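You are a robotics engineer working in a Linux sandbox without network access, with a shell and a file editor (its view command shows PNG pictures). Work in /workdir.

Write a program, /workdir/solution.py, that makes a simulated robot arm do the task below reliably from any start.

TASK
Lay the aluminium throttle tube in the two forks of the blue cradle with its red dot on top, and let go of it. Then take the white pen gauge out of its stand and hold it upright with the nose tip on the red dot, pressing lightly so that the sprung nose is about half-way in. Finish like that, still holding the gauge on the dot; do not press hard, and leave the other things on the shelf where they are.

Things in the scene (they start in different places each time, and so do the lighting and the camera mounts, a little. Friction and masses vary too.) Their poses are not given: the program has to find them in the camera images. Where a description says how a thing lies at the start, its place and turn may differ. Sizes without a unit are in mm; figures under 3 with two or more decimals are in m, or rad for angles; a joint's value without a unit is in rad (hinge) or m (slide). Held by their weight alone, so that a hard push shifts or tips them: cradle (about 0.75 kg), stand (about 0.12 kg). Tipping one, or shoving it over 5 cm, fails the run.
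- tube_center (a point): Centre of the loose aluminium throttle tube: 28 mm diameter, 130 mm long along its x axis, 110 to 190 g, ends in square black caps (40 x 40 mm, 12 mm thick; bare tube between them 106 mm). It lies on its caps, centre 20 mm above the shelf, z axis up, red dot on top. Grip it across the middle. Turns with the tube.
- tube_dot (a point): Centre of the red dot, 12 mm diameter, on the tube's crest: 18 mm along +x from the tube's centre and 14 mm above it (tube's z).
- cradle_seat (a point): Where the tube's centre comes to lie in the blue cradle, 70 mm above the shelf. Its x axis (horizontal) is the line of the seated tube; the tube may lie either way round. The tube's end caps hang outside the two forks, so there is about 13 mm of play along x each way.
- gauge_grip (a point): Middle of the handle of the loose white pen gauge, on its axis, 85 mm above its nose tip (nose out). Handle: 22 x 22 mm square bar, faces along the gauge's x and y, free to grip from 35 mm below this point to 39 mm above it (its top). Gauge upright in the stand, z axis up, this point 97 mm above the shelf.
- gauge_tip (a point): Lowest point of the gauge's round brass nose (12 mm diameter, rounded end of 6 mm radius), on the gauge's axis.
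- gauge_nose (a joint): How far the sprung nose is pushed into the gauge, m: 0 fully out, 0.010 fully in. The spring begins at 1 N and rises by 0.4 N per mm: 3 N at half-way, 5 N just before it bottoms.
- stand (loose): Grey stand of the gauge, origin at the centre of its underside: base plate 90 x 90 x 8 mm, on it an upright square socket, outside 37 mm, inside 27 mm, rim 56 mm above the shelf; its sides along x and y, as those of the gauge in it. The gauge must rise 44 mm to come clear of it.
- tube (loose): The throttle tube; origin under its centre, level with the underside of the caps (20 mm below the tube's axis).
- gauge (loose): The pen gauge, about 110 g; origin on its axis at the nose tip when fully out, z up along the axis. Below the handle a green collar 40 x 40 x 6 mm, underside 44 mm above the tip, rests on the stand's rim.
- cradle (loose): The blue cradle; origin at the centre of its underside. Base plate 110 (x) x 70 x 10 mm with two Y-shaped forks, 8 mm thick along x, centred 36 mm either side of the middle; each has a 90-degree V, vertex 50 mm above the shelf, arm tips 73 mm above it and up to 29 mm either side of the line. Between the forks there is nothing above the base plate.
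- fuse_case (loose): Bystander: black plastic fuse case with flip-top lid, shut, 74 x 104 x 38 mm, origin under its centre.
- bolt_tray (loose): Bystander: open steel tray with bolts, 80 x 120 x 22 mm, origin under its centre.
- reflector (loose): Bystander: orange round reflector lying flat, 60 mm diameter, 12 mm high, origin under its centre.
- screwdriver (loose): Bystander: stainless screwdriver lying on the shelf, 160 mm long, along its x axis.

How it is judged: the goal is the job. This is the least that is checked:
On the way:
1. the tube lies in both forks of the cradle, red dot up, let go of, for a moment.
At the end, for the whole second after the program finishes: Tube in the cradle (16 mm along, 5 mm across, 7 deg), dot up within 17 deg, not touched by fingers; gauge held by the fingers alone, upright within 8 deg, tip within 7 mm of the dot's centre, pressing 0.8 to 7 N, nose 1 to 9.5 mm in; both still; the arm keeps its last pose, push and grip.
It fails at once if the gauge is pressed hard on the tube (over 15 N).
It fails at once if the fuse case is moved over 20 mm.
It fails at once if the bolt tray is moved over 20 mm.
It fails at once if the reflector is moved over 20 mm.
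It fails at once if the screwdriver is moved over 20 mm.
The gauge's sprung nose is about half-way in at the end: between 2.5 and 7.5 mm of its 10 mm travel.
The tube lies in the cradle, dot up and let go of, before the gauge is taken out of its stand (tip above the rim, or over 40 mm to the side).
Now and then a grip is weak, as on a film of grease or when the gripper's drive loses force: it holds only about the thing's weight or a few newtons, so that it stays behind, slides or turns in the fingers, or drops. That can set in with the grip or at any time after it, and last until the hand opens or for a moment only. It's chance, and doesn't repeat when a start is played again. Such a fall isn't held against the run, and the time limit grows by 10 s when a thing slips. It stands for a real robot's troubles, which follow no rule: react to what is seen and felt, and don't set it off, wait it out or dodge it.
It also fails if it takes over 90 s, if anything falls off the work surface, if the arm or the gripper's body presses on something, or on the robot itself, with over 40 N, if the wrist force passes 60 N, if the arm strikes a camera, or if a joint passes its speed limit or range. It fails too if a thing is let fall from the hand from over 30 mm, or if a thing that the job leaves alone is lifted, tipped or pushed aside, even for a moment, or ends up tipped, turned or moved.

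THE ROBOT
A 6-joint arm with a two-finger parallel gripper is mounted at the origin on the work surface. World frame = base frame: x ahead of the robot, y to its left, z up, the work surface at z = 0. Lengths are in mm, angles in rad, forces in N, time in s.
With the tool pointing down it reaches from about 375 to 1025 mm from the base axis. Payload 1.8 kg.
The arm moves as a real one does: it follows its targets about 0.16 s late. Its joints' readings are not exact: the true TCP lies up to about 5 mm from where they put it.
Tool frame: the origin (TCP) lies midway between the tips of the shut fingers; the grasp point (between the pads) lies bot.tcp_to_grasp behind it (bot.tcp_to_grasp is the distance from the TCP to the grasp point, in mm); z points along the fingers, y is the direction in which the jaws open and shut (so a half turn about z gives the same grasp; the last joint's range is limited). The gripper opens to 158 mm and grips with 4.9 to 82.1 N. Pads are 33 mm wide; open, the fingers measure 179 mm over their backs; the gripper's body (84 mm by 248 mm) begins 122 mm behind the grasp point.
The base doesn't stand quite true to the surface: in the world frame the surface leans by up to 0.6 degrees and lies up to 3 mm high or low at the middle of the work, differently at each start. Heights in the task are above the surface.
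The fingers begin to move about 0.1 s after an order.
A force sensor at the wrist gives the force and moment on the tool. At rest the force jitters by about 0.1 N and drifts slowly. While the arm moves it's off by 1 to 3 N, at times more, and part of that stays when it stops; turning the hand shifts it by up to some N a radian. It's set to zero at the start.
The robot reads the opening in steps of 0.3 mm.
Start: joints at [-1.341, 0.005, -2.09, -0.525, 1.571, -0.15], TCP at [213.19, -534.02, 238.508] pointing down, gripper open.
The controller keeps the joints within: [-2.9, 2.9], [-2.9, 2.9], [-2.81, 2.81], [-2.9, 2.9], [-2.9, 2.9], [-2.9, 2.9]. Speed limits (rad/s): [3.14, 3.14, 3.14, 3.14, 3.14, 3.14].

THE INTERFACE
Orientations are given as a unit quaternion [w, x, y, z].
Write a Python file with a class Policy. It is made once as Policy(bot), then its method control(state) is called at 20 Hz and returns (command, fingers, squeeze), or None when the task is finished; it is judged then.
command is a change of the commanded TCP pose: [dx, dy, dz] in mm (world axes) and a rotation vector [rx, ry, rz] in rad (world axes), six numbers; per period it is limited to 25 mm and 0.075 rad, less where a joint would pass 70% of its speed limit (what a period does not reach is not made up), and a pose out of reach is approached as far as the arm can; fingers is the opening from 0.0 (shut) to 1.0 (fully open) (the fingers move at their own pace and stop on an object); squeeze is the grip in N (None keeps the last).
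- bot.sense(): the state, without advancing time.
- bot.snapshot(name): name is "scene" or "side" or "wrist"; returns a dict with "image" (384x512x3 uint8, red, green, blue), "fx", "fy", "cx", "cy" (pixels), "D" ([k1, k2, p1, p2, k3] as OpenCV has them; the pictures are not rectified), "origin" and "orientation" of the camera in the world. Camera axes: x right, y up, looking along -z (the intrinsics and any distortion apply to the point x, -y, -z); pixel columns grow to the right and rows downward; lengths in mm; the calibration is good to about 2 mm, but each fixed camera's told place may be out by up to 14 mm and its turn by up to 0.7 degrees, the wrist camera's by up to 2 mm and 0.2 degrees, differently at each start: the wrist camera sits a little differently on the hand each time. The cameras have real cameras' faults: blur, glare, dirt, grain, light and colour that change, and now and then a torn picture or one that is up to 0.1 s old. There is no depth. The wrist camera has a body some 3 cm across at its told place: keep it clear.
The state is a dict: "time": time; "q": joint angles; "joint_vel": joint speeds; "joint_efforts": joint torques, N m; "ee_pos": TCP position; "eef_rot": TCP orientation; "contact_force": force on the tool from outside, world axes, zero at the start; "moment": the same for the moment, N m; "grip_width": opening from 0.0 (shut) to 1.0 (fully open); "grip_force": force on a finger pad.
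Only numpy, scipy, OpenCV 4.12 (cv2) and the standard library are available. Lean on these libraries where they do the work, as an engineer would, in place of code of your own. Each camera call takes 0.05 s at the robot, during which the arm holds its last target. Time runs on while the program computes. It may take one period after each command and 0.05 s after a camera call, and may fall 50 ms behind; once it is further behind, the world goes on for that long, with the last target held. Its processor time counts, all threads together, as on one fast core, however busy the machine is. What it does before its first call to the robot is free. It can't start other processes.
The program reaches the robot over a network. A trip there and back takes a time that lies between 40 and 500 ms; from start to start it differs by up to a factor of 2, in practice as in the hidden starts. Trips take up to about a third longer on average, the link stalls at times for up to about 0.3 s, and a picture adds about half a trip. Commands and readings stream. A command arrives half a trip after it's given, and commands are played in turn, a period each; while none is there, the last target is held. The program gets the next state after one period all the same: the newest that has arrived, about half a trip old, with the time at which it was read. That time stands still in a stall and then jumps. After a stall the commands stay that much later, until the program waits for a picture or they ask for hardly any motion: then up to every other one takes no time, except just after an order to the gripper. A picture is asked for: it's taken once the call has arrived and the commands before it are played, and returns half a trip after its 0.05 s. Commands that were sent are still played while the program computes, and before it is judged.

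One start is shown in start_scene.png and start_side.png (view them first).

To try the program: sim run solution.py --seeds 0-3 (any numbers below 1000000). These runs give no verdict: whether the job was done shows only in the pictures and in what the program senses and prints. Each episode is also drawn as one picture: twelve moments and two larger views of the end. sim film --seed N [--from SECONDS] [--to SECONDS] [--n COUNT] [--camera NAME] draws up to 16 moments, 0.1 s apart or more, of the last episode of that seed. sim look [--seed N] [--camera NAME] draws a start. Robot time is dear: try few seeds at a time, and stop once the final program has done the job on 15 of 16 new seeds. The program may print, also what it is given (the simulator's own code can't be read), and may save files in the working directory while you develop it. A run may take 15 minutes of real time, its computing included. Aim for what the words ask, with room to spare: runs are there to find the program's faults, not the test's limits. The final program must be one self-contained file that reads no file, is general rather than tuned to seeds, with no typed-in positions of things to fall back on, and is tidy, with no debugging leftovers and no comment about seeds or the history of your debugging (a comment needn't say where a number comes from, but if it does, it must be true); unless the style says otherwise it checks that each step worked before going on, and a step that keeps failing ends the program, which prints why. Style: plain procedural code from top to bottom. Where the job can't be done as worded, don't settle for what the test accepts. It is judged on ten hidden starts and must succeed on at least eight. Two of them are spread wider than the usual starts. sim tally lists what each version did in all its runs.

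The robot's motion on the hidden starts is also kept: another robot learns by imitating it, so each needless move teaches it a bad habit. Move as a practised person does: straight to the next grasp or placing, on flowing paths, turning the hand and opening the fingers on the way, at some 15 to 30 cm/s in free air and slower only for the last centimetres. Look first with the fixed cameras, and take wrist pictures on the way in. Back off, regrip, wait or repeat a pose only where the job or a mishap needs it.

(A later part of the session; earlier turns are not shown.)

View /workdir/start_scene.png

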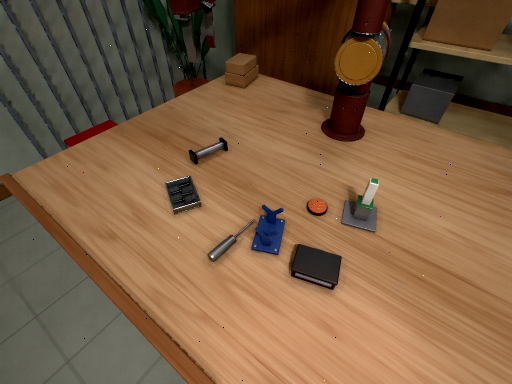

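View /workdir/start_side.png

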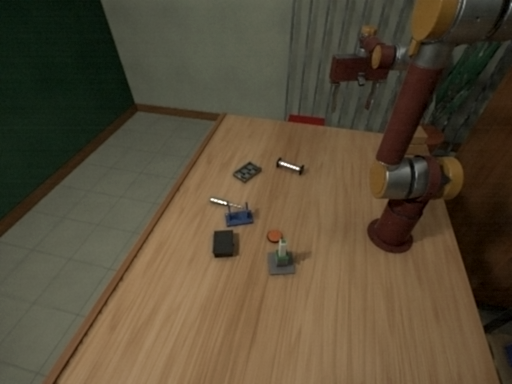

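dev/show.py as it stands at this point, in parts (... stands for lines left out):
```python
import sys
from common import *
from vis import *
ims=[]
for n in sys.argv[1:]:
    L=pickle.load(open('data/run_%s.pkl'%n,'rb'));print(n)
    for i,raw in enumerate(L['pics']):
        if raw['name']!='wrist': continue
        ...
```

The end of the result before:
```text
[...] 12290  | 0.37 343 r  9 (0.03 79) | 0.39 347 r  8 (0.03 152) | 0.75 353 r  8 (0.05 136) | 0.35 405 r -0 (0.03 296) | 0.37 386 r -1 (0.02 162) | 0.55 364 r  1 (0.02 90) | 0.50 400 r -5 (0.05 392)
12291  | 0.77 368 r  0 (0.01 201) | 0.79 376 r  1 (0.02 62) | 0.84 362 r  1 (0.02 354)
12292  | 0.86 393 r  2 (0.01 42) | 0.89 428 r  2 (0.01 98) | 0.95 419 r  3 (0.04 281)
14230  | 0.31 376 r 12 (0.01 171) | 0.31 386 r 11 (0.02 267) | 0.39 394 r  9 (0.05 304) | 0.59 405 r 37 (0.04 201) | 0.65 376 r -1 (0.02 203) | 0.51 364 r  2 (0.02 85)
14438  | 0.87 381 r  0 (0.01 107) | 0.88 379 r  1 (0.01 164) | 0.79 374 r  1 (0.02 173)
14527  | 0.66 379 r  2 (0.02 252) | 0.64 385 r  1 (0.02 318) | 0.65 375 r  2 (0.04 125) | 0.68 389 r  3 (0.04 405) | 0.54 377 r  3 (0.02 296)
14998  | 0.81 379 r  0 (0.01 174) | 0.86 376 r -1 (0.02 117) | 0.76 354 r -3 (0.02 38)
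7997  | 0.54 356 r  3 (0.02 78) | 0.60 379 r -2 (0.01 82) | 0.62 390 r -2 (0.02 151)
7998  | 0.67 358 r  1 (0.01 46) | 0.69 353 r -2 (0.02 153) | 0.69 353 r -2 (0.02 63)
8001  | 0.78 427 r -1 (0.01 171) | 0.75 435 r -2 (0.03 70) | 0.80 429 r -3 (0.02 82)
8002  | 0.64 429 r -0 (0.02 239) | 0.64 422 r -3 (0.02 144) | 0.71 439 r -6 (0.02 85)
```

```bash
cd /workdir; sed -i '/DBG/d' dev/vis.py; cat > dev/inject.py <<'E'

_P2 = Policy
class Policy(_P2):
    n = None; k = 0; done = False
    def control(s, st):
        r = super().control(st); a = s.arm
        if r and not s.done and a.held is not None and a.held_width == INJ_WIDTH:
            s.k += 1
            if s.k >= INJ_AT and s.n is None: s.n = 6; print('inject at', st['time'], a.target.p)
        if r and s.n:
            s.n -= 1; s.done = True
            return r[0], (INJ_WIDTH + 6) / 158, r[2]
        return r
E
mk(){ (cat dev/vis.py dev/task.py dev/tail.py; echo "INJ_WIDTH=$1; INJ_AT=$2"; cat dev/inject.py) > dev/inj.py; }
mk 22 32; sim run dev/inj.py --seeds 2-3 | grep -v printed;  mk 28 24; sim run dev/inj.py --seeds 7-8 | grep -v printed
```

```text
seed 2: ran (25.49 s, 0.83 s of it while the program computed)
  peaks (forces smoothed over 0.04 s; joint_speed as a share of its limit): {'wrist_N': 14.93, 'joint_speed': 0.22}
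    tube [101.5 219.9 -50.6] 1.3
    contact [ 0.7 -0.4 -1.9]
    tube [-1.9  0.2  0.3] -2.7
    inject at 18.55 [486.6 184.9 198.5]
    The gauge has slipped; taking it again.
    Stopped: the wrist camera doesn't show the gauge in its stand
    /workdir/data/run_21386.pkl
seed 3: ran (24.84 s, 0.57 s of it while the program computed)
  peaks (forces smoothed over 0.04 s; joint_speed as a share of its limit): {'wrist_N': 14.97, 'joint_speed': 0.27}
    tube [-127.  -291.9  -51.8] -0.6
    contact [ 0.6  0.3 -1.4]
    tube [ 3.6 -0.4  0. ] -1.4
    inject at 18.2 [507.2 236.6 198.6]
    The gauge has slipped; taking it again.
    Stopped: the wrist camera doesn't show the gauge in its stand
    /workdir/data/run_21387.pkl
seed 2 drawn, picture: /workdir/pics/film_36_2.png
seed 3 drawn, picture: /workdir/pics/film_36_3.png
2 run
seed 7: ran (32.73 s, 1.72 s of it while the program computed)
  peaks (forces smoothed over 0.04 s; joint_speed as a share of its limit): {'wrist_N': 16.39, 'joint_speed': 0.24}
    tube [-24.5 491.3 -49. ] 1.9
    inject at 6.6417 [ 437.7 -222.9   93.9]
    The tube has slipped; taking it again.
    tube [ -8.2 341.7 -48.5] 1.5
    contact [ 1.4  0.7 -4.2]
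    tube [-1.   0.4  0.3] 2.0
    pressed 2.67 at -4.7 zero -1.2 -1.09
    final [ 0.2 -0.2 -5.9] [-0.1 -0.1] 3.02
    /workdir/data/run_23117.pkl
seed 8: ran (40.08 s, 1.7 s of it while the program computed)
  peaks (forces smoothed over 0.04 s; joint_speed as a share of its limit): {'wrist_N': 17.63, 'joint_speed': 0.26}
    tube [-40.8 314.5 -50. ] 0.6
    inject at 9.6417 [442.9 274.9  95. ]
    The tube has slipped; taking it again.
    tube [-24.9 194.4 -48.2] 0.3
    contact [ 0.9 -0.8 -3.7]
    tube [ 6.1 -0.1  0.7] 1.3
    pressed 2.96 at -2.8 zero -1.05 -1.33
    final [-0.  -0.  -3.4] [0.1 0.1] 2.97
    /workdir/data/run_23118.pkl
seed 7 drawn, picture: /workdir/pics/film_38_7.png
seed 8 drawn, picture: /workdir/pics/film_38_8.png
2 run
```

```bash
cd /workdir; sim film --seed 2 --from 18.4 --to 21.5 --n 12 --camera scene; python3 - <<'E'
import cv2,numpy as np
a=[cv2.imread('pics/film_36_%d.png'%i)[675:] for i in (2,3)];cv2.imwrite('data/o.png',np.vstack(a))
E
python3 dev/trace.py 21386 18.4 20 2
```

View /workdir/data/o.png

```text
picture: /workdir/pics/part_1_2.png
18.48 move [470.5 223.7 198.5] [431.8 309.6 162.4] [-0.   1.5 -2.6] w22.0 g30.0
18.50 move [481.2 197.8 198.5] [432.  309.2 165.1] [-0.1  2.  -2.5] w22.0 g30.0
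18.68 move [491.9 172.  198.5] [438.  296.4 188.1] [-0.4  2.1 -1.2] w22.0 g30.0
18.77 move [502.7 146.1 198.5] [444.8 280.7 193.7] [-0.2  2.5 -1.9] w22.0 g30.0
18.82 move [513.4 120.3 198.5] [448.9 272.1 195.3] [-0.7  1.7 -2.4] w22.0 g30.0
18.92 move [524.   94.9 198.5] [461.6 249.2 199.4] [ 0.3  1.2 -1.6] w22.0 g30.0
18.97 move [533.1  72.9 198.5] [467.3 236.7 200.2] [ 0.2  1.3 -2.1] w22.0 g30.0
19.13 move [539.3  58.  198.5] [484.7 193.6 199.8] [ 0.7  0.2 -1.3] w26.2 g0.0
19.23 move [542.1  51.2 198.5] [494.1 167.4 199.6] [-0.2  0.  -1.5] w27.7 g0.0
19.35 move [542.8  49.6 198.5] [503.3 140.6 199.4] [ 0.3 -1.3 -1.4] w27.9 g0.0
19.46 aim_gauge/observe/glance/hold [542.8  49.5 198.5] [511.6 119.9 199.5] [-0.1  0.4 -1.8] w23.1 g0.0
19.53 aim_gauge/observe/glance/hold [542.8  49.5 198.5] [518.9 102.7 199.6] [-0.2  0.8 -1.4] w6.8 g0.0
19.67 aim_gauge/observe/glance/hold [542.8  49.5 198.5] [530.5  74.  199.4] [ 0.6 -0.9 -1.5] w0.6 g0.0
19.77 take_gauge/move [542.8  49.7 198.4] [536.9  58.7 199.2] [ 0.4 -0.9 -1. ] w0.6 g0.0
19.88 take_gauge/move [541.8  52.1 198.2] [540.4  51.9 198.9] [-0.3 -0.  -1.2] w0.6 g0.0
19.94 take_gauge/move [538.1  60.8 197.4] [541.1  50.7 198.6] [ 0.2  0.5 -1.5] w0.6 g0.0
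```

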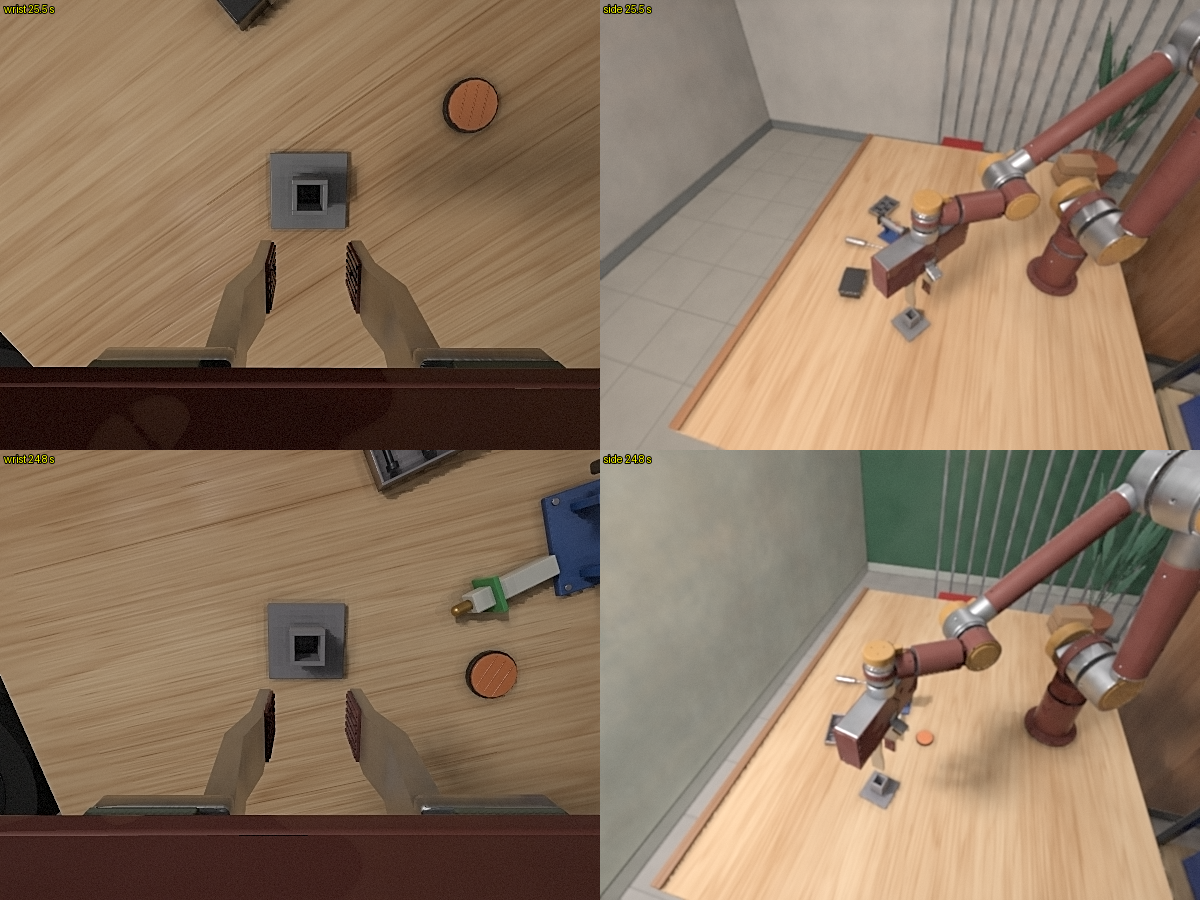

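```bash
cd /workdir; cat > solution.py <<'E'
"""Lay the throttle tube in its cradle, then hold the pen gauge on the tube's red dot.

The fixed cameras give rough places. On the way in to each grasp or placing, the thing's shape
is fitted to a wrist picture. Contacts are made by feel. Units: mm, rad, N, s.
"""
import itertools
from collections import namedtuple
from types import SimpleNamespace

import cv2
import numpy as np
from scipy.ndimage import convolve1d, gaussian_filter1d
from scipy.spatial.transform import Rotation

cv2.setNumThreads(1)


# ---------------------------------------------------------------- geometry

X, Y, Z = np.eye(3)
Pose = namedtuple("Pose", "p R")


def matrix(quat):
    return Rotation.from_quat(quat, scalar_first=True).as_matrix()


def turn(vector):
    return Rotation.from_rotvec(vector).as_matrix()


def rotvec(R):
    return Rotation.from_matrix(R).as_rotvec()


def angle_between(a, b):
    return np.linalg.norm(rotvec(a.R @ b.R.T))


def compose(a, b):
    return Pose(a.p + a.R @ b.p, a.R @ b.R)


def inverse(a):
    return Pose(-a.R.T @ a.p, a.R.T)


def shifted(pose, offset):
    return Pose(pose.p + offset, pose.R)


def swung(pose, axis, degrees):
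    """The pose turned about one of its own axes by each of the angles."""
    return [Pose(pose.p, pose.R @ turn(np.radians(angle) * axis)) for angle in degrees]


def azimuth(vector):
    return np.arctan2(vector[1], vector[0])


def level(pose):
    """The pose with its heading kept and its z axis up."""
    return Pose(pose.p, turn(azimuth(pose.R[:, 0]) * Z))


def upright(point, height, yaws):
    return [Pose(np.r_[point[:2], height], turn(yaw * Z)) for yaw in yaws]


def wrap(angle, period=2 * np.pi):
    return (angle + period / 2) % period - period / 2


def box(centre, size, roll=0.0):
    corners = np.array(list(itertools.product((-0.5, 0.5), repeat=3))) * size
    return corners @ turn(roll * X).T + centre


# ---------------------------------------------------------------- shapes
# A shape is a list of convex parts: (corners, expected cues). The cues say how a pixel differs
# from the wooden shelf: darker, cooler, blue, green. The shapes' origins are the tube's centre,
# the cradle's seat and the point where the gauge's handle is gripped.

COOL_CUE, BLUE_CUE, GREEN_CUE = 1, 2, 3
BLACK, METAL, GREY = (1, 0.7, 0, 0), (0.2, 0.8, 0, 0), (0.6, 1, 0, 0)
WHITE, BLUE, GREEN = (0, 0.6, 0, 0), (0.8, 1, 1, 0), (0.6, 1, 0, 1.5)

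TUBE_RADIUS, TUBE_HEIGHT, SEAT_HEIGHT, DOT_ALONG = 14, 20, 70, 18
HANDLE_WIDTH, GRIP_TO_TIP, GRIP_HEIGHT, GAUGE_TOP = 22, 73, 85, 136

ROUNDED_CAP = np.vstack([box(0, size) for size in ([10.5, 37, 37], [8, 40, 37], [8, 37, 40])])
BAR = np.array([[x, TUBE_RADIUS * np.cos(a), TUBE_RADIUS * np.sin(a)]
                for x in (-54, 54) for a in np.arange(24) * np.pi / 12])
TUBE = [(ROUNDED_CAP - 60 * X, BLACK), (ROUNDED_CAP + 60 * X, BLACK), (BAR, METAL)]

CRADLE = [(box([0, 0, -65], [110, 70, 10]), BLUE)]
CRADLE += [(box([x, 0, -42], [8, 16, 36]), BLUE) for x in (-36, 36)]
CRADLE += [(box([x, side * 11.6, -13.9], [8, 40.5, 8], side * np.pi / 4), BLUE)
           for x in (-36, 36) for side in (-1, 1)]

GAUGE = [(box([0, 0, -26], [40, 40, 6]), GREEN),
         (np.vstack([box([0, 0, 12.5], [22, 22, 71]), box([0, 0, 49], [19, 19, 1])]), WHITE),
         (box([0, 0, 50.5], [16.5, 16.5, 1]), GREEN)]
GAUGE_IN_STAND = GAUGE + [(box([0, 0, -81], [90, 90, 8]), GREY), (box([0, 0, -53], [37, 37, 48]), GREY)]


def hand_shape(opening):
    """Parts, in the tool frame, that cover the hand in the wrist camera's view."""
    # A finger's sections: z, half width, inner face, outer face.
    sections = [(1, 17, -0.5, 8), (-26, 18, 0, 10), (-50, 20, 3.5, 25), (-135, 21, 3.5, 36)]
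    parts = [box([-12, 0, -134], [54, 220, 1])]
    for side, pair in itertools.product((-1, 1), zip(sections, sections[1:])):
        parts.append(np.array([[x, side * (opening / 2 + y), z] for z, half, *faces in pair
                               for x in (-half, half) for y in faces]))
    return [(corners, None) for corners in parts]


# ---------------------------------------------------------------- pictures

def camera_pose(raw):
    return Pose(np.array(raw["origin"]), matrix(raw["orientation"]))


def project(shot, points):
    p = (points - shot.camera.p) @ shot.camera.R * [1, -1, -1]
    x, y = p[..., 0] / p[..., 2], p[..., 1] / p[..., 2]
    k1, k2, p1, p2, k3 = shot.D
    r = np.minimum(x * x + y * y, 1.5)  # the lens model doesn't hold far outside the picture
    gain = 1 + r * (k1 + r * (k2 + r * k3))
    u = x * gain + 2 * p1 * x * y + p2 * (r + 2 * x * x)
    v = y * gain + 2 * p2 * x * y + p1 * (r + 2 * y * y)
    return np.stack([u, v], -1) * shot.K.diagonal()[:2] + shot.K[:2, 2]


def backproject(shot, pixel, height):
    x, y = cv2.undistortPoints(np.array([[pixel]], float), shot.K, shot.D).ravel()
    ray = shot.camera.R @ [x, -y, -1]
    return shot.camera.p + ray * (height - shot.camera.p[2]) / ray[2]


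def in_view(shot, point):
    x, y, z = (point - shot.camera.p) @ shot.camera.R
    return max(abs(x) / shot.K[0, 2], abs(y) / shot.K[1, 2]) * shot.K[0, 0] < -z


def sample(image, pixels, border=0):
    return cv2.remap(image, pixels.astype(np.float32), None, cv2.INTER_LINEAR, borderValue=border)


def fill(image, pixels, value):
    cv2.fillConvexPoly(image, cv2.convexHull(np.round(pixels * 16).astype(np.int32)), value, shift=4)


def ramp(value, low, high):
    return np.clip((value - low) / (high - low), 0, 1)


def placed(shot, shape, pose):
    """The shape's parts in the world, the farthest from the camera first."""
    parts = [(corners @ pose.R.T + pose.p, cues) for corners, cues in shape]
    return sorted(parts, key=lambda part: -np.linalg.norm(part[0].mean(0) - shot.camera.p))


def masked(shot, shape, pose):
    """The picture with whatever the shape covers left out."""
    hidden = shot.hidden.copy()
    for corners, _ in placed(shot, shape, pose):
        fill(hidden, project(shot, corners), 1)
    return SimpleNamespace(**{**vars(shot), "hidden": hidden})


def against(shot, cradle):
    """The picture with the cradle known to be in the background."""
    backdrop = np.zeros_like(shot.cues)
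    for corners, cues in placed(shot, CRADLE, cradle):
        fill(backdrop, project(shot, corners), cues)
    return SimpleNamespace(**{**vars(shot), "backdrop": backdrop})


def develop(raw, window, cover=(), hand=None):
    """Turn a snapshot into cue images. The shelf's local colour is a median over `window` pixels."""
    image = cv2.medianBlur(raw["image"], 3)
    shot = SimpleNamespace(
        camera=camera_pose(raw), hand=hand, D=np.array(raw["D"]),
        K=np.array([[raw["fx"], 0, raw["cx"]], [0, raw["fy"], raw["cy"]], [0, 0, 1]]),
        rgb=cv2.GaussianBlur(raw["image"].astype(np.float32), None, 0.6),
        hidden=np.zeros(image.shape[:2], np.float32), backdrop=None)
    shot = masked(shot, cover, hand)

    small, free = image[2::4, 2::4].copy(), shot.hidden[2::4, 2::4] == 0
    r, g, b = cv2.split(small)
    woody = free & (r > g) & (g > b) & (r < 250) & (r > 0.6 * np.median(r[free]))
    wood = np.median(small[woody if woody.any() else free], axis=0).astype(np.float32)
    small[~free] = wood
    shelf = cv2.resize(cv2.medianBlur(small, window // 4 | 1), image.shape[1::-1])

    floor = np.float32(12)  # keeps the grain of dark pixels out of the colour ratios
    logs = np.log(image + floor)
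    r, g, b = cv2.split(logs - np.log(shelf + floor))
    dark, cool = ramp(-r, 0.25, 1.2), ramp(b - r, 0.08, 0.35)
    r, g, b = cv2.split(logs - np.log(wood + floor))
    blue, green = ramp(b - g, 0.45, 0.8), 1.5 * ramp(g - (r + b) / 2, 0.08, 0.35)
    shot.cues, shot.red = cv2.merge([dark, cool, blue, green]), r - g
    return shot


# ---------------------------------------------------------------- finding things
# A fit's doubt is how far off its start may be: three shifts and three turns in the shape's frame.

STANDS_LEVEL = (5, 5, 2, 0.005, 0.005, 0.1)
SEEN_BEFORE = (1, 2, 1.5, 0.005, 0.005, 0.02)
IN_THE_FORKS = (3, 0.7, 1, 0.05, 0.005, 0.01)
AS_GRIPPED = (1.5, 1.5, 1, 0.01, 0.01, 0.01)
SLIPPED = (1, 1, 8, 0.1, 0.1, 0.01)
FALLEN = (5, 5, 6, 0.2, 0.1, 0.1)
GOOD_SHARE = 0.55  # of a shape's outline, to be found in the picture


def match(shot, shape, guesses, reach):
    """Slide a drawing of each guessed pose up to `reach` sideways; return the best (score, pose)."""
    cues = shot.cues * (1 - shot.hidden[..., None]) if shot.hidden.any() else shot.cues
    if shot.backdrop is not None:
        cradle = cv2.dilate(cues[..., BLUE_CUE] * shot.backdrop[..., BLUE_CUE], None)
        cues = cues * (1 - cradle[..., None])
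    best = (0.0, guesses[0])
    for guess in guesses:
        if not in_view(shot, guess.p):
            continue
        scale = shot.K[0, 0] / np.linalg.norm(guess.p - shot.camera.p)
        parts = [(project(shot, corners), value) for corners, value in placed(shot, shape, guess)]
        pixels = np.vstack([part[0] for part in parts])
        low = np.floor(pixels.min(0) - 12 * scale)
        size = (np.ceil(pixels.max(0) + 12 * scale) - low).astype(int)
        drawing = np.zeros((size[1], size[0], 4), np.float32)
        for corners, value in parts:
            fill(drawing, corners - low, value)
        pad = int(reach * scale)
        window = cv2.warpAffine(cues, np.c_[np.eye(2), pad - low], size + 2 * pad, flags=cv2.INTER_NEAREST)
        scores = cv2.matchTemplate(window, cv2.blur(drawing, (3, 3)), cv2.TM_CCOEFF_NORMED)
        _, score, _, at = cv2.minMaxLoc(scores)
        if score > best[0]:
            best = (score, Pose(backproject(shot, project(shot, guess.p) + at - pad, guess.p[2]), guess.R))
    return best


def outline(shot, shape, pose):
    """Visible outline points in the shape's frame, their outward image normals and cue steps."""
    parts = placed(shot, shape, pose)
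    labels = np.zeros_like(shot.hidden)
    points, normals, owners = [], [], []
    for label, (corners, _) in enumerate(parts, 1):
        pixels = project(shot, corners)
        fill(labels, pixels, label)
        hull = cv2.convexHull(pixels.astype(np.float32), returnPoints=False).ravel()
        for a, b in zip(hull, np.roll(hull, -1)):
            du, dv = pixels[b] - pixels[a]
            length = np.hypot(du, dv)
            for t in np.arange(2, length - 1.5, 2) / length:
                points.append(corners[a] + t * (corners[b] - corners[a]))
                normals.append([dv / length, -du / length])
                owners.append(label)
    points, normals, owners = np.array(points), np.array(normals), np.array(owners)
    probes = project(shot, points)[:, None] + normals[:, None] * np.array([[-2], [2]])
    inside, outside = cv2.remap(labels, probes.astype(np.float32), None, cv2.INTER_NEAREST).astype(int).T
    values = np.array([(0, 0, 0, 0)] + [value for _, value in parts])
    steps = values[outside] - values[inside]
    if shot.backdrop is not None:
        steps += sample(shot.backdrop, probes)[:, 1] * (outside == 0)[:, None]
    steps *= [0.3, 1, 1, 1]  # shadows are dark too
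    keep = (inside == owners) & (outside < owners) & steps.any(1)
    keep &= sample(shot.hidden, probes, border=1).max(1) == 0
    return (points[keep] - pose.p) @ pose.R, normals[keep], steps[keep]


def find_edges(shot, pixels, normals, steps, spread):
    """How far along each normal the expected edge lies, and whether there is one."""
    offsets = np.arange(-8, 8.1, 0.25)
    lines = pixels[:, None] + normals[:, None] * offsets[:, None]
    cue_edge = gaussian_filter1d(np.einsum("ntc,nc->nt", sample(shot.cues, lines), steps), 4, order=1)
    rgb_edge = np.linalg.norm(gaussian_filter1d(sample(shot.rgb, lines), 2, axis=1, order=1), axis=2)
    strength = np.maximum(cue_edge, 0) * rgb_edge
    peak = np.argmax(strength * np.exp(-0.5 * (offsets / spread) ** 2), axis=1)
    near = strength * (np.abs(offsets - offsets[peak, None]) <= 1)
    found = cue_edge[np.arange(len(peak)), peak] > 0.004 * np.linalg.norm(steps, axis=1)
    return near @ offsets / (near.sum(1) + 1e-9), found


def refine(shot, shape, start, doubt):
    """Fit the shape's outline to the picture's edges; return (share of the outline found, pose)."""
    def pose_at(x):
        return compose(start, Pose(x[:3] * doubt[:3], turn(x[3:6] * doubt[3:])))

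    def pixels_at(x):
        pose = pose_at(x)
        return project(shot, points @ pose.R.T + pose.p)

    bloom = 0.5      # pixels by which blur may shift all edges outwards or inwards
    x = np.zeros(7)  # the pose in units of the doubt, then the bloom
    for spread in (4, 3, 2, 1.5, 1.5):
        points, normals, steps = outline(shot, shape, pose_at(x))
        if len(points) < 25:
            return 0.0, start
        pixels = pixels_at(x)
        gaps, found = find_edges(shot, pixels, normals, steps, spread)
        gaps -= bloom * x[6]
        slopes = np.stack([((pixels_at(x + 0.01 * e) - pixels) * normals).sum(1) / 0.01 for e in np.eye(7)], 1)
        slopes[:, 6] = bloom
        step = np.zeros(7)
        for _ in range(5):
            weights = 0.5 * found / (1 + ((gaps - slopes @ step) / (spread / 2)) ** 2) ** 2
            step = np.linalg.solve(slopes.T * weights @ slopes + np.eye(7), slopes.T * weights @ gaps - x)
        x = x + step
    return np.mean(found & (np.abs(gaps - slopes @ step) < 1.2)), pose_at(x)


def locate(shot, shape, guesses, reach, doubt):
    """The shape's pose near one of the guesses, or None if the picture doesn't bear one out."""
    score, pose = match(shot, shape, guesses, reach)
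    share, pose = refine(shot, shape, pose, doubt)
    return pose if score > 0.25 and share > GOOD_SHARE else None


def locate_held(shot, shape, held, slides):
    """Where a held thing is, also if it has slid down or turned between the pads; or None."""
    expected, jaws = compose(shot.hand, held), shot.hand.R[:, 1]
    share, pose = refine(shot, shape, match(shot, shape, [expected], 5)[1], AS_GRIPPED)

    pads = shot.hand.p - 12 * shot.hand.R[:, 2]
    lever = expected.p - pads + jaws * np.clip((pose.p - expected.p) @ jaws, -2.5, 2.5)
    swings = [turn(np.radians(angle) * jaws) for angle in range(-48, 49, 8)]
    guesses = [Pose(pads + R @ (lever - slide * Z), R @ expected.R) for R in swings for slide in slides]
    moved_share, moved = refine(shot, shape, match(shot, shape, guesses, 0)[1], SLIPPED)
    slid = abs(moved.p[2] - expected.p[2]) > 6 and moved_share > share - 0.05
    turned = angle_between(moved, expected) > 0.08 and moved_share > share + 0.15
    if slid or turned:
        share, pose = moved_share, moved
    return pose if share > GOOD_SHARE else None


def locate_seated(shot, cradle, tube):
    """The tube's pose if it lies in the cradle, rolled about as expected; or None."""
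    cradle = locate(masked(shot, TUBE, tube), CRADLE, [cradle], 3, SEEN_BEFORE)
    if cradle is None:
        return None
    R = along_cradle(level(cradle), tube).R @ turn(roll_of(tube) * X)
    guesses = [Pose(cradle.p + along * R[:, 0], R) for along in range(-14, 15, 2)]
    return locate(against(shot, cradle), TUBE, guesses, 0, IN_THE_FORKS)


def locate_loose(shot, cradle, tube):
    """The tube's pose near where expected, level on the shelf or else propped on something; or None."""
    shot, guesses = against(shot, cradle), swung(tube, Z, range(-18, 19, 6))
    propped = [shifted(swung(guess, Y, [angle])[0], abs(angle) * Z)
               for guess in guesses for angle in (-20, -10, 10, 20)]
    return locate(shot, TUBE, guesses, 55, STANDS_LEVEL) or locate(shot, TUBE, propped, 30, FALLEN)


def find_dot(shot, tube):
    """The tube's pose with +x and +z towards its red dot, or None if the dot isn't seen.

    The tube's surface is unrolled, and the dot is what is redder than the rest of its stripe.
    """
    along, angle = np.meshgrid(np.arange(-32, 32.1, 0.5), np.arange(-np.pi, np.pi, 0.5 / TUBE_RADIUS))
    sight = tube.R.T @ (shot.camera.p - tube.p)
    angle += np.arctan2(-sight[1], sight[2])
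    normals = np.dstack([0 * angle, -np.sin(angle), np.cos(angle)])
    pixels = project(shot, tube.p + (along[..., None] * X + TUBE_RADIUS * normals) @ tube.R.T)
    unseen = (sample(shot.hidden, pixels, border=1) > 0) | (normals @ sight < 0.3 * np.linalg.norm(sight))
    red = np.ma.array(sample(shot.red, pixels), mask=unseen)
    red = (red - np.ma.median(red, axis=1)[:, None]).filled(0) * (np.abs(np.abs(along) - DOT_ALONG) < 12)
    red = cv2.GaussianBlur(red, None, 2)
    _, peak, _, (column, row) = cv2.minMaxLoc(red)
    labels = cv2.connectedComponents((red > peak / 2).astype(np.uint8))[1]
    dot = labels == labels[row, column]
    if peak < 0.13 or dot.sum() < 120:
        return None
    x, R = along[dot].mean(), tube.R @ turn(angle[dot].mean() * X)
    return Pose(tube.p + (x - np.sign(x) * DOT_ALONG) * R[:, 0], R if x > 0 else R @ turn(np.pi * Z))


def blobs(shots, signs, count):
    """The places in reach where the pictures best show all the signs, each a (cue, height)."""
    x, y = np.meshgrid(np.arange(150, 1000, 6.0), np.arange(-700, 700, 6.0))
    total = np.abs(np.hypot(x, y) - 650) < 350
    for cue, height in signs:
        points = np.dstack([x, y, np.full_like(x, height)])
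        views = [sample(shot.cues[..., cue], project(shot, points)) for shot in shots]
        total = total * sum(np.sqrt(cv2.GaussianBlur(view, None, 4)) for view in views) ** 2
    peaks = (total == cv2.dilate(total, np.ones((11, 11)))) & (total > 0)
    return np.c_[x[peaks], y[peaks]][np.argsort(-total[peaks])[:count]]


def search(shots, name, taken):
    """The best (score, pose) of a thing in the fixed cameras' pictures, away from the taken points."""
    shape, height, symmetry, signs, count = {
        "cradle": (CRADLE, SEAT_HEIGHT, np.pi, [(BLUE_CUE, 10)], 2),
        "gauge": (GAUGE_IN_STAND, GRIP_HEIGHT, np.pi / 2,
                  [(GREEN_CUE, 59), (GREEN_CUE, GAUGE_TOP), (COOL_CUE, 8)], 6),
        "tube": (TUBE, TUBE_HEIGHT, np.pi, [(COOL_CUE, TUBE_HEIGHT)], 12)}[name]
    best = (0.0, None)
    for place in blobs(shots, signs, count):
        if any(np.linalg.norm(place - point[:2]) < 70 for point in taken):
            continue
        guesses = upright(place, height, np.arange(0, symmetry - 0.01, np.pi / 10))
        scores, poses = zip(*[match(shot, shape, guesses, 55) for shot in shots])
        if np.mean(scores) > best[0]:
            centre = np.average([pose.p for pose in poses], axis=0, weights=np.power(scores, 4))
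            best = (np.mean(scores), Pose(centre, poses[np.argmax(scores)].R))
    return best


def roll_of(tube):
    """How far the dot is turned from the top about the tube's x axis."""
    return np.arctan2(tube.R[2, 1], tube.R[2, 2])


def dot_of(tube):
    return tube.p + tube.R @ [DOT_ALONG, 0, TUBE_RADIUS]


def along_cradle(pose, other):
    """The pose, turned end for end if need be so that its x axis runs the other's way."""
    return pose if pose.R[:, 0] @ other.R[:, 0] > 0 else swung(pose, Z, [180])[0]


def is_seated(tube, cradle):
    along, across, up = np.abs(compose(inverse(cradle), tube).p)
    return along < 16 and across < 4 and up < 9 and abs(tube.R[:, 0] @ cradle.R[:, 0]) > np.cos(0.08)


# ---------------------------------------------------------------- motion
# Steps that take time are generators: each yield is one control period.

PERIOD = 0.05
FAST, BRISK, GENTLE = 280, 170, 70   # mm/s
TURN_RATE = 1.25                     # rad/s
BLEND = np.hanning(13)[1:-1]         # smooths starts, corners and stops
FULL_OPENING, GRASP_OPENING, SQUEEZE = 158, 48, 20
DOWN = np.diag([1.0, -1.0, -1.0])    # the hand pointing down, its x along the thing's
START_TCP = np.array([213.19, -534.02, 238.508])  # as commanded; the reading at the start sags below it


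class Failure(Exception):
    """The job can't go on."""


class Slip(Exception):
    """The thing isn't in the fingers. `place` is where the hand then was."""

    def __init__(self, place):
        super().__init__()
        self.place = place


def sensed_pose(arm):
    return Pose(np.array(arm.state["ee_pos"]), matrix(arm.state["eef_rot"]))


def sensed_lift(arm):
    return arm.state["contact_force"][2]


def sensed_opening(arm):
    return arm.state["grip_width"] * FULL_OPENING


def send(arm, target):
    """Command a pose for one period. If the held thing is gone, brake and raise Slip."""
    change = np.r_[target.p - arm.target.p, rotvec(target.R @ arm.target.R.T)]
    lost, place = arm.held is not None and sensed_opening(arm) < arm.held_width - 8, sensed_pose(arm).p
    for share in (0.8, 0.6, 0.4, 0.2) if lost else (1.0,):
        arm.target = Pose(arm.target.p + share * change[:3], turn(share * change[3:]) @ arm.target.R)
        yield share * change, arm.opening / FULL_OPENING, SQUEEZE
    if lost:
        arm.held = None
        raise Slip(place)


def hold(arm, periods):
    for _ in range(periods):
        yield from send(arm, arm.target)


def trajectory(start, legs):
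    """One pose per period along legs of (pose, speed), blended into one flowing motion."""
    times, knots, last = [0.0], [np.r_[start.p, 0, 0, 0]], start
    for pose, speed in legs:
        duration = max(np.linalg.norm(pose.p - last.p) / speed, angle_between(pose, last) / TURN_RATE, 1e-3)
        times.append(times[-1] + duration)
        knots.append(np.r_[pose.p, rotvec(pose.R @ start.R.T)])
        last = pose
    ticks = np.arange(-4, times[-1] / PERIOD + 6) * PERIOD
    rows = np.column_stack([np.interp(ticks, times, column) for column in np.transpose(knots)])
    rows = convolve1d(rows, BLEND / BLEND.sum(), axis=0, mode="nearest")
    return [Pose(row[:3], turn(row[3:]) @ start.R) for row in rows]


def move(arm, *legs):
    for pose in trajectory(arm.target, legs):
        yield from send(arm, pose)


def route(start, goal, things, hang=0):
    """Legs from start to goal: straight, but round the robot's base and over the gauge and the cradle.

    `hang` is how far the load reaches below the fingertips.
    """
    line = goal.p - start.p
    vias = {0.0: start.p, 1.0: goal.p}

    def nearest(point):
        share = (point[:2] - start.p[:2]) @ line[:2] / max(line[:2] @ line[:2], 1.0)
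        shares = sorted(vias)
        return share, np.array([np.interp(share, shares, [vias[s][i] for s in shares]) for i in range(3)])

    share, point = nearest(np.zeros(2))
    if 0 < share < 1 and np.hypot(*point[:2]) < 390:
        vias[share] = np.r_[point[:2] * 420 / np.hypot(*point[:2]), point[2]]
    for thing, top in ((things.gauge, GAUGE_TOP + hang), (things.cradle, SEAT_HEIGHT + 5 + hang)):
        share, point = nearest(thing.p)
        if 0 < share < 1 and np.linalg.norm((point - thing.p)[:2]) < 120 and point[2] < top + 25:
            vias[share] = np.r_[point[:2], top + 40]
    swing = rotvec(goal.R @ start.R.T)
    return [(Pose(vias[share], turn(share * swing) @ start.R), FAST) for share in sorted(vias)[1:]]


def handiest(arm, hands):
    """Of equally good hand poses, the one with least turning that leaves the last joint room."""
    def cost(hand):
        swing = rotvec(hand.R @ arm.target.R.T)
        joint = abs(arm.state["q"][5] + azimuth(hand.p) - azimuth(arm.target.p) - swing[2])
        return np.linalg.norm(swing) + 0.6 * joint + 10 * (joint > 2.6)
    return min(hands, key=cost)


def grasps(arm, thing, ways):
    """The hand poses that put the pads on the thing's origin, in `ways` equal turns about its z axis."""
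    pads = Pose(-arm.bot.tcp_to_grasp * Z, DOWN)
    return [compose(pose, pads) for pose in swung(thing, Z, np.arange(ways) * 360 / ways)]


def bearing(hand, way):
    """The angle from the hand's x axis, on which side the camera sits, to a direction."""
    return wrap(azimuth(way) - azimuth(hand.R[:, 0]))


def short_of(goal, start, distance, degrees):
    """A pose `distance` before the goal, seeing it past the load at a bearing within `degrees`."""
    angle = bearing(goal, goal.p - start.p)
    angle = np.copysign(np.clip(abs(angle), *np.radians(degrees)), angle)
    return shifted(goal, -distance * turn(angle * Z) @ level(goal).R[:, 0])


def fixed_shots(arm):
    return [develop(arm.bot.snapshot(name), 84) for name in ("scene", "side")]


def glance(arm):
    """Let the arm come to rest and take a wrist picture, with the hand masked."""
    yield from hold(arm, 3)
    raw = arm.bot.snapshot("wrist")
    arm.state = arm.bot.sense()
    hand = compose(camera_pose(raw), inverse(arm.mount))
    if np.linalg.norm(hand.p - arm.target.p) > 12 or angle_between(hand, arm.target) > 0.05:
        arm.target = hand  # the controller has cut commands short
    return develop(raw, 240, hand_shape(sensed_opening(arm)), hand)


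def observe(arm, measure):
    """What `measure` finds in a wrist picture, or None.

    A second picture gets past a torn one, a third from a little aside past glare and dirt.
    """
    for attempt in range(3):
        if attempt == 2:
            yield from move(arm, (shifted(arm.target, 12 * Z - 25 * arm.target.R[:, 0]), BRISK))
        result = measure((yield from glance(arm)))
        if result is not None:
            return result
    return None


def grip(arm, hand, above, thing, width):
    """Come in along the fingers from `above` away and shut them on the thing; else raise Slip."""
    back = -hand.R[:, 2]
    yield from move(arm, (shifted(hand, above * back), BRISK), (shifted(hand, 15 * back), BRISK), (hand, GENTLE))
    arm.opening = 0
    for _ in range(40):
        yield from hold(arm, 1)
        if abs(sensed_opening(arm) - width) < 4 and arm.state["grip_force"] > 2:
            arm.held, arm.held_width = compose(inverse(hand), thing), width
            return
        if sensed_opening(arm) < width - 8:
            break
    arm.opening = GRASP_OPENING
    yield from move(arm, (shifted(hand, above * back), BRISK))
    raise Slip(hand.p)


# ---------------------------------------------------------------- the tube

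def sight_tube(arm, things):
    """Go over the tube and measure its pose. Return whether it was there."""
    hover = shifted(handiest(arm, grasps(arm, level(things.tube), 2)), 105 * Z)
    yield from move(arm, *route(arm.target, hover, things))
    find = locate_seated if is_seated(things.tube, things.cradle) else locate_loose
    seen = []

    def measure(shot):
        tube = find(shot, things.cradle, things.tube)
        if tube is None:
            return None
        seen.append(tube)
        return find_dot(shot, tube)

    tube = yield from observe(arm, measure)
    if tube is None and seen:
        # The dot is underneath: take it to be a quarter to a half turn away, always on the same side.
        quarters = swung(along_cradle(seen[-1], things.cradle), X, (0, 90, 180, 270))
        tube = min(quarters, key=lambda pose: abs(roll_of(pose) - 2.3))
    things.tube = tube or things.tube
    return tube is not None


def find_tube(arm, things, near):
    """Find roughly where the tube has got to, with the wrist camera or else the fixed ones."""
    arm.opening = GRASP_OPENING
    R = level(arm.target).R
    clear = shifted(arm.target, max(160 - arm.target.p[2], 0) * Z)
    yield from move(arm, (clear, BRISK), (Pose(np.r_[near[:2], 175] - 40 * R[:, 0], R @ DOWN), FAST))
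    shot = against((yield from glance(arm)), things.cradle)
    score, things.tube = match(shot, TUBE, upright(near, TUBE_HEIGHT, np.arange(15) * np.pi / 15), 170)
    seat_score, seated = match(shot, TUBE, swung(things.cradle, X, (0, 30, 60)), 14)
    if seat_score > max(score - 0.05, 0.45):
        things.tube = Pose(things.cradle.p, seated.R)
    elif score < 0.6:
        fixed_score, tube = search(fixed_shots(arm), "tube", [things.gauge.p, near])
        if fixed_score > 0.52:
            things.tube = tube


def lower_into_seat(arm, seat, legs):
    """Follow the legs, creep down until the forks take the tube, and let go. Return the tube's pose."""
    unloaded = [sensed_lift(arm)]
    for pose in trajectory(arm.target, [*legs, (shifted(seat, 6 * Z), 55), (shifted(seat, -9 * Z), 7)]):
        yield from send(arm, pose)
        if sensed_pose(arm).p[2] > seat.p[2] + 10:
            unloaded.append(sensed_lift(arm))
        elif len(unloaded) > 8 and sensed_lift(arm) - np.median(unloaded[-12:]) > 3:
            break
    # The commands ran ahead of the readings: take that push off before opening.
    touched = Pose(np.r_[seat.p[:2], sensed_pose(arm).p[2] - 1], seat.R)
    excess = touched.p - arm.target.p
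    for _ in range(3):
        yield from send(arm, shifted(arm.target, excess / 3))
    tube = compose(touched, arm.held)
    arm.held, arm.opening = None, GRASP_OPENING
    yield from hold(arm, 4)
    return tube


def seat_tube(arm, things):
    """Grasp the tube and lay it in the cradle, rolling the dot upwards as far as the hand can lean."""
    tube, seated = things.tube, is_seated(things.tube, things.cradle)
    if not seated:
        tube = Pose(tube.p, tube.R @ turn(-wrap(roll_of(tube), np.pi / 2) * X))  # it lies on its square caps
    roll = roll_of(tube)
    most_lean = np.radians(35 if np.linalg.norm((things.gauge.p - things.cradle.p)[:2]) > 240 else 18)
    lean = np.clip(roll / 2, -most_lean, most_lean) if seated else 0.0
    roll_left = roll - lean - np.clip(roll - lean, -most_lean, most_lean)

    # The pads go a little past the tube's axis, since fingertips above it would squeeze it out.
    R = level(tube).R @ turn(lean * X)
    grasp = handiest(arm, grasps(arm, Pose(tube.p - 2.5 * R[:, 2], R), 2))
    yield from grip(arm, grasp, 55, tube, 2 * TUBE_RADIUS)

    def hand_at_seat():
        seats = [Pose(seat.p, seat.R @ turn(roll_left * X)) for seat in swung(things.cradle, Z, (0, 180))]
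        return handiest(arm, [compose(seat, inverse(arm.held)) for seat in seats])

    def measure(shot):
        held = locate_held(shot, TUBE, arm.held, [0])
        if held is None:
            return None
        guesses = swung(things.cradle, Z, range(-18, 19, 6))
        cradle = locate(masked(shot, TUBE, held), CRADLE, guesses, 55, STANDS_LEVEL)
        return cradle and (level(cradle), compose(inverse(shot.hand), held))

    if seated:
        legs = [(shifted(grasp, 16 * Z), GENTLE), (shifted(hand_at_seat(), 16 * Z), GENTLE)]
    else:
        lifted, seat = shifted(grasp, 85 * Z), level(hand_at_seat())
        view = short_of(Pose(seat.p + 42 * Z, seat.R @ DOWN), grasp, 95, (60, 85))
        yield from move(arm, (lifted, BRISK), *route(lifted, view, things, hang=8))
        seen = yield from observe(arm, measure)
        if seen is None:
            raise Failure("the wrist camera doesn't show the cradle and the tube in the hand")
        things.cradle, arm.held = seen
        legs = [(shifted(hand_at_seat(), 36 * Z), FAST)]
    tube = yield from lower_into_seat(arm, hand_at_seat(), legs)
    things.tube = Pose(things.cradle.p, tube.R)


def lay_tube(arm, things):
    """Work on the tube until it is seen lying free in the cradle with its dot up."""
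    misses = 0
    for _ in range(9):
        if not (yield from sight_tube(arm, things)):
            misses += 1
            if misses == 3:
                raise Failure("the tube can't be found")
            print("The tube isn't where expected; looking for it.")
            yield from find_tube(arm, things, things.tube.p)
        elif is_seated(things.tube, things.cradle) and abs(roll_of(things.tube)) < np.radians(11):
            return
        else:
            try:
                yield from seat_tube(arm, things)
            except Slip as slip:
                print("The tube has slipped; taking it again.")
                yield from find_tube(arm, things, slip.place)
    raise Failure("the tube doesn't come to lie in the cradle with its dot up")


# ---------------------------------------------------------------- the gauge

NOSE_DEPTH, NOSE_FORCE, NOSE_RATE = 5.0, 3.0, 0.4   # half-way in; the spring's N per mm
CREEP = 13                                          # mm/s


def fetch_gauge(arm, things):
    """Take the gauge out of its stand and carry it to just short of the dot."""
    arm.opening = GRASP_OPENING
    way = dot_of(things.tube) - things.gauge.p
    facing = [hand for hand in grasps(arm, things.gauge, 4) if abs(bearing(hand, way)) < np.radians(100)]
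    yield from move(arm, (shifted(handiest(arm, facing), 100 * Z), FAST))
    guesses = swung(things.gauge, Z, range(-42, 46, 8))
    gauge = yield from observe(arm, lambda shot: locate(shot, GAUGE_IN_STAND, guesses, 55, STANDS_LEVEL))
    if gauge is None:
        raise Failure("the wrist camera doesn't show the gauge in its stand")
    things.gauge = level(gauge)
    grasp = handiest(arm, grasps(arm, things.gauge, 4))
    yield from grip(arm, grasp, 85, things.gauge, HANDLE_WIDTH)

    # Lifted this far, even a gauge that has slid to the fingertips is clear of the stand.
    lifted = shifted(grasp, 125 * Z)
    over_dot = Pose(np.r_[dot_of(things.tube)[:2], lifted.p[2]], lifted.R)
    yield from move(arm, (shifted(grasp, 15 * Z), GENTLE), (lifted, BRISK),
                    (short_of(over_dot, lifted, 70, (0, 80)), FAST))


def aim_gauge(arm, things):
    """Measure the dot and the held gauge in one picture; return the hand's pose at first touch."""
    def measure(shot):
        gauge = locate_held(shot, GAUGE, arm.held, range(-12, 55, 6))
        if gauge is None:
            return None
        shot = masked(shot, GAUGE, gauge)
        tube = locate_seated(shot, things.cradle, things.tube)
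        tube = tube and find_dot(shot, tube)
        return tube and (tube, gauge, compose(inverse(shot.hand), gauge))

    seen = yield from observe(arm, measure)
    if seen is None:
        raise Failure("the wrist camera doesn't show the seated tube's dot and the gauge in the hand")
    things.tube, gauge, arm.held = seen
    righted = Rotation.align_vectors(Z, gauge.R[:, 2])[0].as_matrix() @ gauge.R
    return compose(Pose(dot_of(things.tube) + GRIP_TO_TIP * Z, righted), inverse(arm.held))


def press(arm, touch):
    """Come down on the dot until the force is that of the half-sunk nose. Return the unloaded reading."""
    heights, lifts = [], []

    def feel():
        """Note the readings; return the unloaded one, taken on the slow stretch just above the dot."""
        heights.append(sensed_pose(arm).p[2] - touch.p[2])
        lifts.append(sensed_lift(arm))
        at_rest = np.median(lifts[:4])
        free = [lift for height, lift in zip(heights, lifts) if 3 < height < 11]
        return np.clip(np.median(free), at_rest - 1.5, at_rest + 1.5) if free else at_rest

    goal = -NOSE_DEPTH
    legs = [(shifted(touch, 35 * Z), FAST), (shifted(touch, 12 * Z), GENTLE), (shifted(touch, goal * Z), CREEP)]
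    for pose in trajectory(arm.target, legs):
        yield from send(arm, pose)
        zero = feel()
        if pose.p[2] < touch.p[2] + 2 or (heights[-1] < 15 and np.mean(lifts[-2:]) - zero > 2):
            break

    # Height and force are read together, so the spring's law gives the goal however late they arrive.
    for _ in range(240):
        zero = feel()
        push, height = np.mean(lifts[-4:]) - zero, np.mean(heights[-4:])
        command = arm.target.p[2] - touch.p[2]
        still = np.ptp(heights[-7:]) < 0.3 and abs(command - height) < 1.5 and abs(goal - command) < 0.05
        if still and abs(push - NOSE_FORCE) < 0.3:
            return zero
        if push > 1.4:
            estimate = height + (push - NOSE_FORCE) / NOSE_RATE
            if still:
                goal += estimate - height
            elif abs(estimate - goal) > 1.2:
                goal = estimate
        else:
            goal = min(goal, height - NOSE_DEPTH + 1.5)
        if goal < -30:
            break
        yield from send(arm, shifted(arm.target, np.clip(goal - command, -CREEP * PERIOD, CREEP * PERIOD) * Z))
    raise Failure("the gauge's nose doesn't take up a steady light force")


def check_gauge(arm, things, zero):
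    """Whether the gauge is seen upright on the dot and still presses as it should."""
    for _ in range(2):
        gauge = locate_held((yield from glance(arm)), GAUGE, arm.held, range(-18, 19, 6))
        if gauge:
            break
    else:
        return False
    lifts = []
    for _ in range(4):
        yield from hold(arm, 1)
        lifts.append(sensed_lift(arm))
    push = np.mean(lifts) - zero
    miss = np.linalg.norm((gauge.p - GRIP_TO_TIP * gauge.R[:, 2] - dot_of(things.tube))[:2])
    tilt = np.degrees(np.arccos(min(gauge.R[2, 2], 1)))
    print(f"Gauge {miss:.1f} mm from the dot, {tilt:.1f} deg from upright, pressing {push:.1f} N; "
          f"dot {abs(np.degrees(roll_of(things.tube))):.0f} deg from the top.")
    return miss < 4 and tilt < 5 and abs(push - NOSE_FORCE) < 0.7


def hold_gauge_on_dot(arm, things):
    """Fetch the gauge and set it on the dot, until it is seen and felt to be there."""
    for _ in range(4):
        try:
            yield from fetch_gauge(arm, things)
            view = arm.target
            for _ in range(3):
                touch = yield from aim_gauge(arm, things)
                zero = yield from press(arm, touch)
                if (yield from check_gauge(arm, things, zero)):
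                    return
                yield from move(arm, (shifted(arm.target, 45 * Z), BRISK), (view, FAST))
            raise Failure("the gauge doesn't stay upright on the dot")
        except Slip as slip:
            if np.linalg.norm((slip.place - things.gauge.p)[:2]) > 70:
                raise Failure("the gauge has fallen outside its stand") from None
            print("The gauge has slipped; taking it again.")
    raise Failure("the gauge keeps slipping")


# ---------------------------------------------------------------- the job

def survey(arm):
    """Rough poses of the cradle, the gauge and the tube. Poor pictures are taken again."""
    for least_score in (0.55, 0.5, 0.42):
        shots, found = fixed_shots(arm), {}
        for name in ("cradle", "gauge", "tube"):
            score, pose = search(shots, name, [other.p for other in found.values()])
            if score < least_score:
                break
            found[name] = pose
        else:
            return SimpleNamespace(**found)
    raise Failure(f"the fixed cameras don't show the {name}")


def job(arm):
    # With the camera's place on the hand known, a wrist picture tells the hand's pose at its instant.
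    camera = camera_pose(arm.bot.snapshot("wrist"))
    arm.state = arm.bot.sense()
    arm.mount = compose(inverse(sensed_pose(arm)), camera)
    arm.target = Pose(START_TCP, level(sensed_pose(arm)).R @ DOWN)

    things = survey(arm)
    yield from lay_tube(arm, things)
    yield from hold_gauge_on_dot(arm, things)
    print("Done.")


class Policy:
    def __init__(self, bot):
        self.arm = SimpleNamespace(bot=bot, state=None, opening=GRASP_OPENING, held=None)
        self.steps = job(self.arm)

    def control(self, state):
        self.arm.state = state
        try:
            return next(self.steps, None)
        except Failure as failure:
            print(f"Stopped: {failure}.")
            return None
E
sed -i 's/along_cradle/same_way/g' solution.py
sed -i 's/from vis import \*/sys.path.insert(0,"."); from solution import */' dev/show.py
cat > dev/an.py <<'E'
import sys
from common import *
for n in sys.argv[1:]:
    L=pickle.load(open('data/run_%s.pkl'%n,'rb'));S=L['st']
    P=[s for s in S if 'press' in s['where'] or 'check_gauge' in s['where']]
    out=n+' pics %d'%len(L['pics'])+' minshare %.2f'%min(f['share'] for f in L['fits'])
    for ph in ('grip','lower_into_seat','press'):
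        k=[i for i,s in enumerate(S) if ph in s['where']]
        if k: out+=' maxF(%s) %.1f'%(ph,max(np.linalg.norm(S[min(i+j,len(S)-1)]['contact_force']) for i in k for j in (0,10)))
    if P:
        z=np.array([s['ee_pos'][2] for s in P]);F=np.array([s['contact_force'][2] for s in P]);k=z<z[-1]+13;z,F=z[k],F[k]
        z0=np.arange(z[-1],z[-1]+11,.1);m=(1+.4*(z0[:,None]-z))*(z<z0[:,None]);c=(F-m).std(1)
        out+=' nose depth by onset %.1f'%(z0[c.argmin()]-z[-1])
    ev=[(round(s['time'],1),round(s['grip_force'],1)) for a,s in zip(S,S[1:]) if s['cmd'] and s['cmd'][1]==0 and a['grip_force']>0 and s['grip_force']<14 and s['grip_force']<=a['grip_force']]
    print(out,'widths',sorted({round(s['grip_width']*158,1) for s in S if s['grip_force']>19}),'weak',ev[:1],ev[-1:])
E
cat solution.py dev/tail.py > dev/try.py; sim run dev/try.py --seeds 6,9,11,13,14,15 | tee data/last.txt | grep -v -e drawn -e printed; python3 dev/an.py $(grep -o 'run_[0-9]*' data/last.txt | cut -c5-)
```

```text
seed 6: ran (27.99 s, 1.14 s of it while the program computed)
  peaks (forces smoothed over 0.04 s; joint_speed as a share of its limit): {'wrist_N': 13.12, 'joint_speed': 0.55}
    Gauge 0.1 mm from the dot, 0.1 deg from upright, pressing 2.9 N; dot 5 deg from the top.
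    Done.
    /workdir/data/run_25470.pkl
seed 9: ran (33.49 s, 2.08 s of it while the program computed)
  peaks (forces smoothed over 0.04 s; joint_speed as a share of its limit): {'wrist_N': 13.95, 'joint_speed': 0.47}
    Gauge 1.5 mm from the dot, 0.2 deg from upright, pressing 2.6 N; dot 1 deg from the top.
    Done.
    /workdir/data/run_25467.pkl
seed 11: ran (30.58 s, 1.07 s of it while the program computed)
  peaks (forces smoothed over 0.04 s; joint_speed as a share of its limit): {'wrist_N': 21.44, 'joint_speed': 0.38}
    Gauge 0.7 mm from the dot, 0.0 deg from upright, pressing 3.3 N; dot 4 deg from the top.
    Done.
    /workdir/data/run_25466.pkl
seed 13: ran (28.05 s, 1.03 s of it while the program computed)
  peaks (forces smoothed over 0.04 s; joint_speed as a share of its limit): {'wrist_N': 14.68, 'joint_speed': 0.26}
    Gauge 0.5 mm from the dot, 0.2 deg from upright, pressing 3.5 N; dot 4 deg from the top.
    Done.
    /workdir/data/run_25468.pkl
seed 14: ran (34.15 s, 1.5 s of it while the program computed)
  peaks (forces smoothed over 0.04 s; joint_speed as a share of its limit): {'wrist_N': 13.66, 'joint_speed': 0.51}
    The tube has slipped; taking it again.
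    Gauge 0.5 mm from the dot, 0.1 deg from upright, pressing 3.1 N; dot 5 deg from the top.
    Done.
    /workdir/data/run_27005.pkl
seed 15: ran (14.31 s, 0.86 s of it while the program computed)
  peaks (forces smoothed over 0.04 s; joint_speed as a share of its limit): {'wrist_N': 4.51, 'joint_speed': 0.42}
    Stopped: the wrist camera doesn't show the cradle and the tube in the hand.
    /workdir/data/run_27008.pkl
6 run
25470 pics 9 minshare 0.59 maxF(grip) 4.6 maxF(lower_into_seat) 13.6 maxF(press) 2.4 nose depth by onset 5.0 widths [22.0, 27.7, 27.9] weak [] []
25467 pics 11 minshare 0.49 maxF(grip) 3.8 maxF(lower_into_seat) 14.2 maxF(press) 3.6 nose depth by onset 4.6 widths [22.0, 27.7] weak [] []
25466 pics 9 minshare 0.78 maxF(grip) 5.2 maxF(lower_into_seat) 22.4 maxF(press) 3.0 nose depth by onset 5.1 widths [22.0, 27.7] weak [] []
25468 pics 9 minshare 0.86 maxF(grip) 6.3 maxF(lower_into_seat) 14.8 maxF(press) 3.2 nose depth by onset 5.9 widths [22.0, 27.7] weak [] []
27005 pics 11 minshare 0.64 maxF(grip) 4.4 maxF(lower_into_seat) 14.0 maxF(press) 2.6 nose depth by onset 5.5 widths [22.0, 27.7] weak [(8.1, 13.6)] [(8.6, 0.0)]
27008 pics 7 minshare 0.30 maxF(grip) 4.3 widths [27.4] weak [] []
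```

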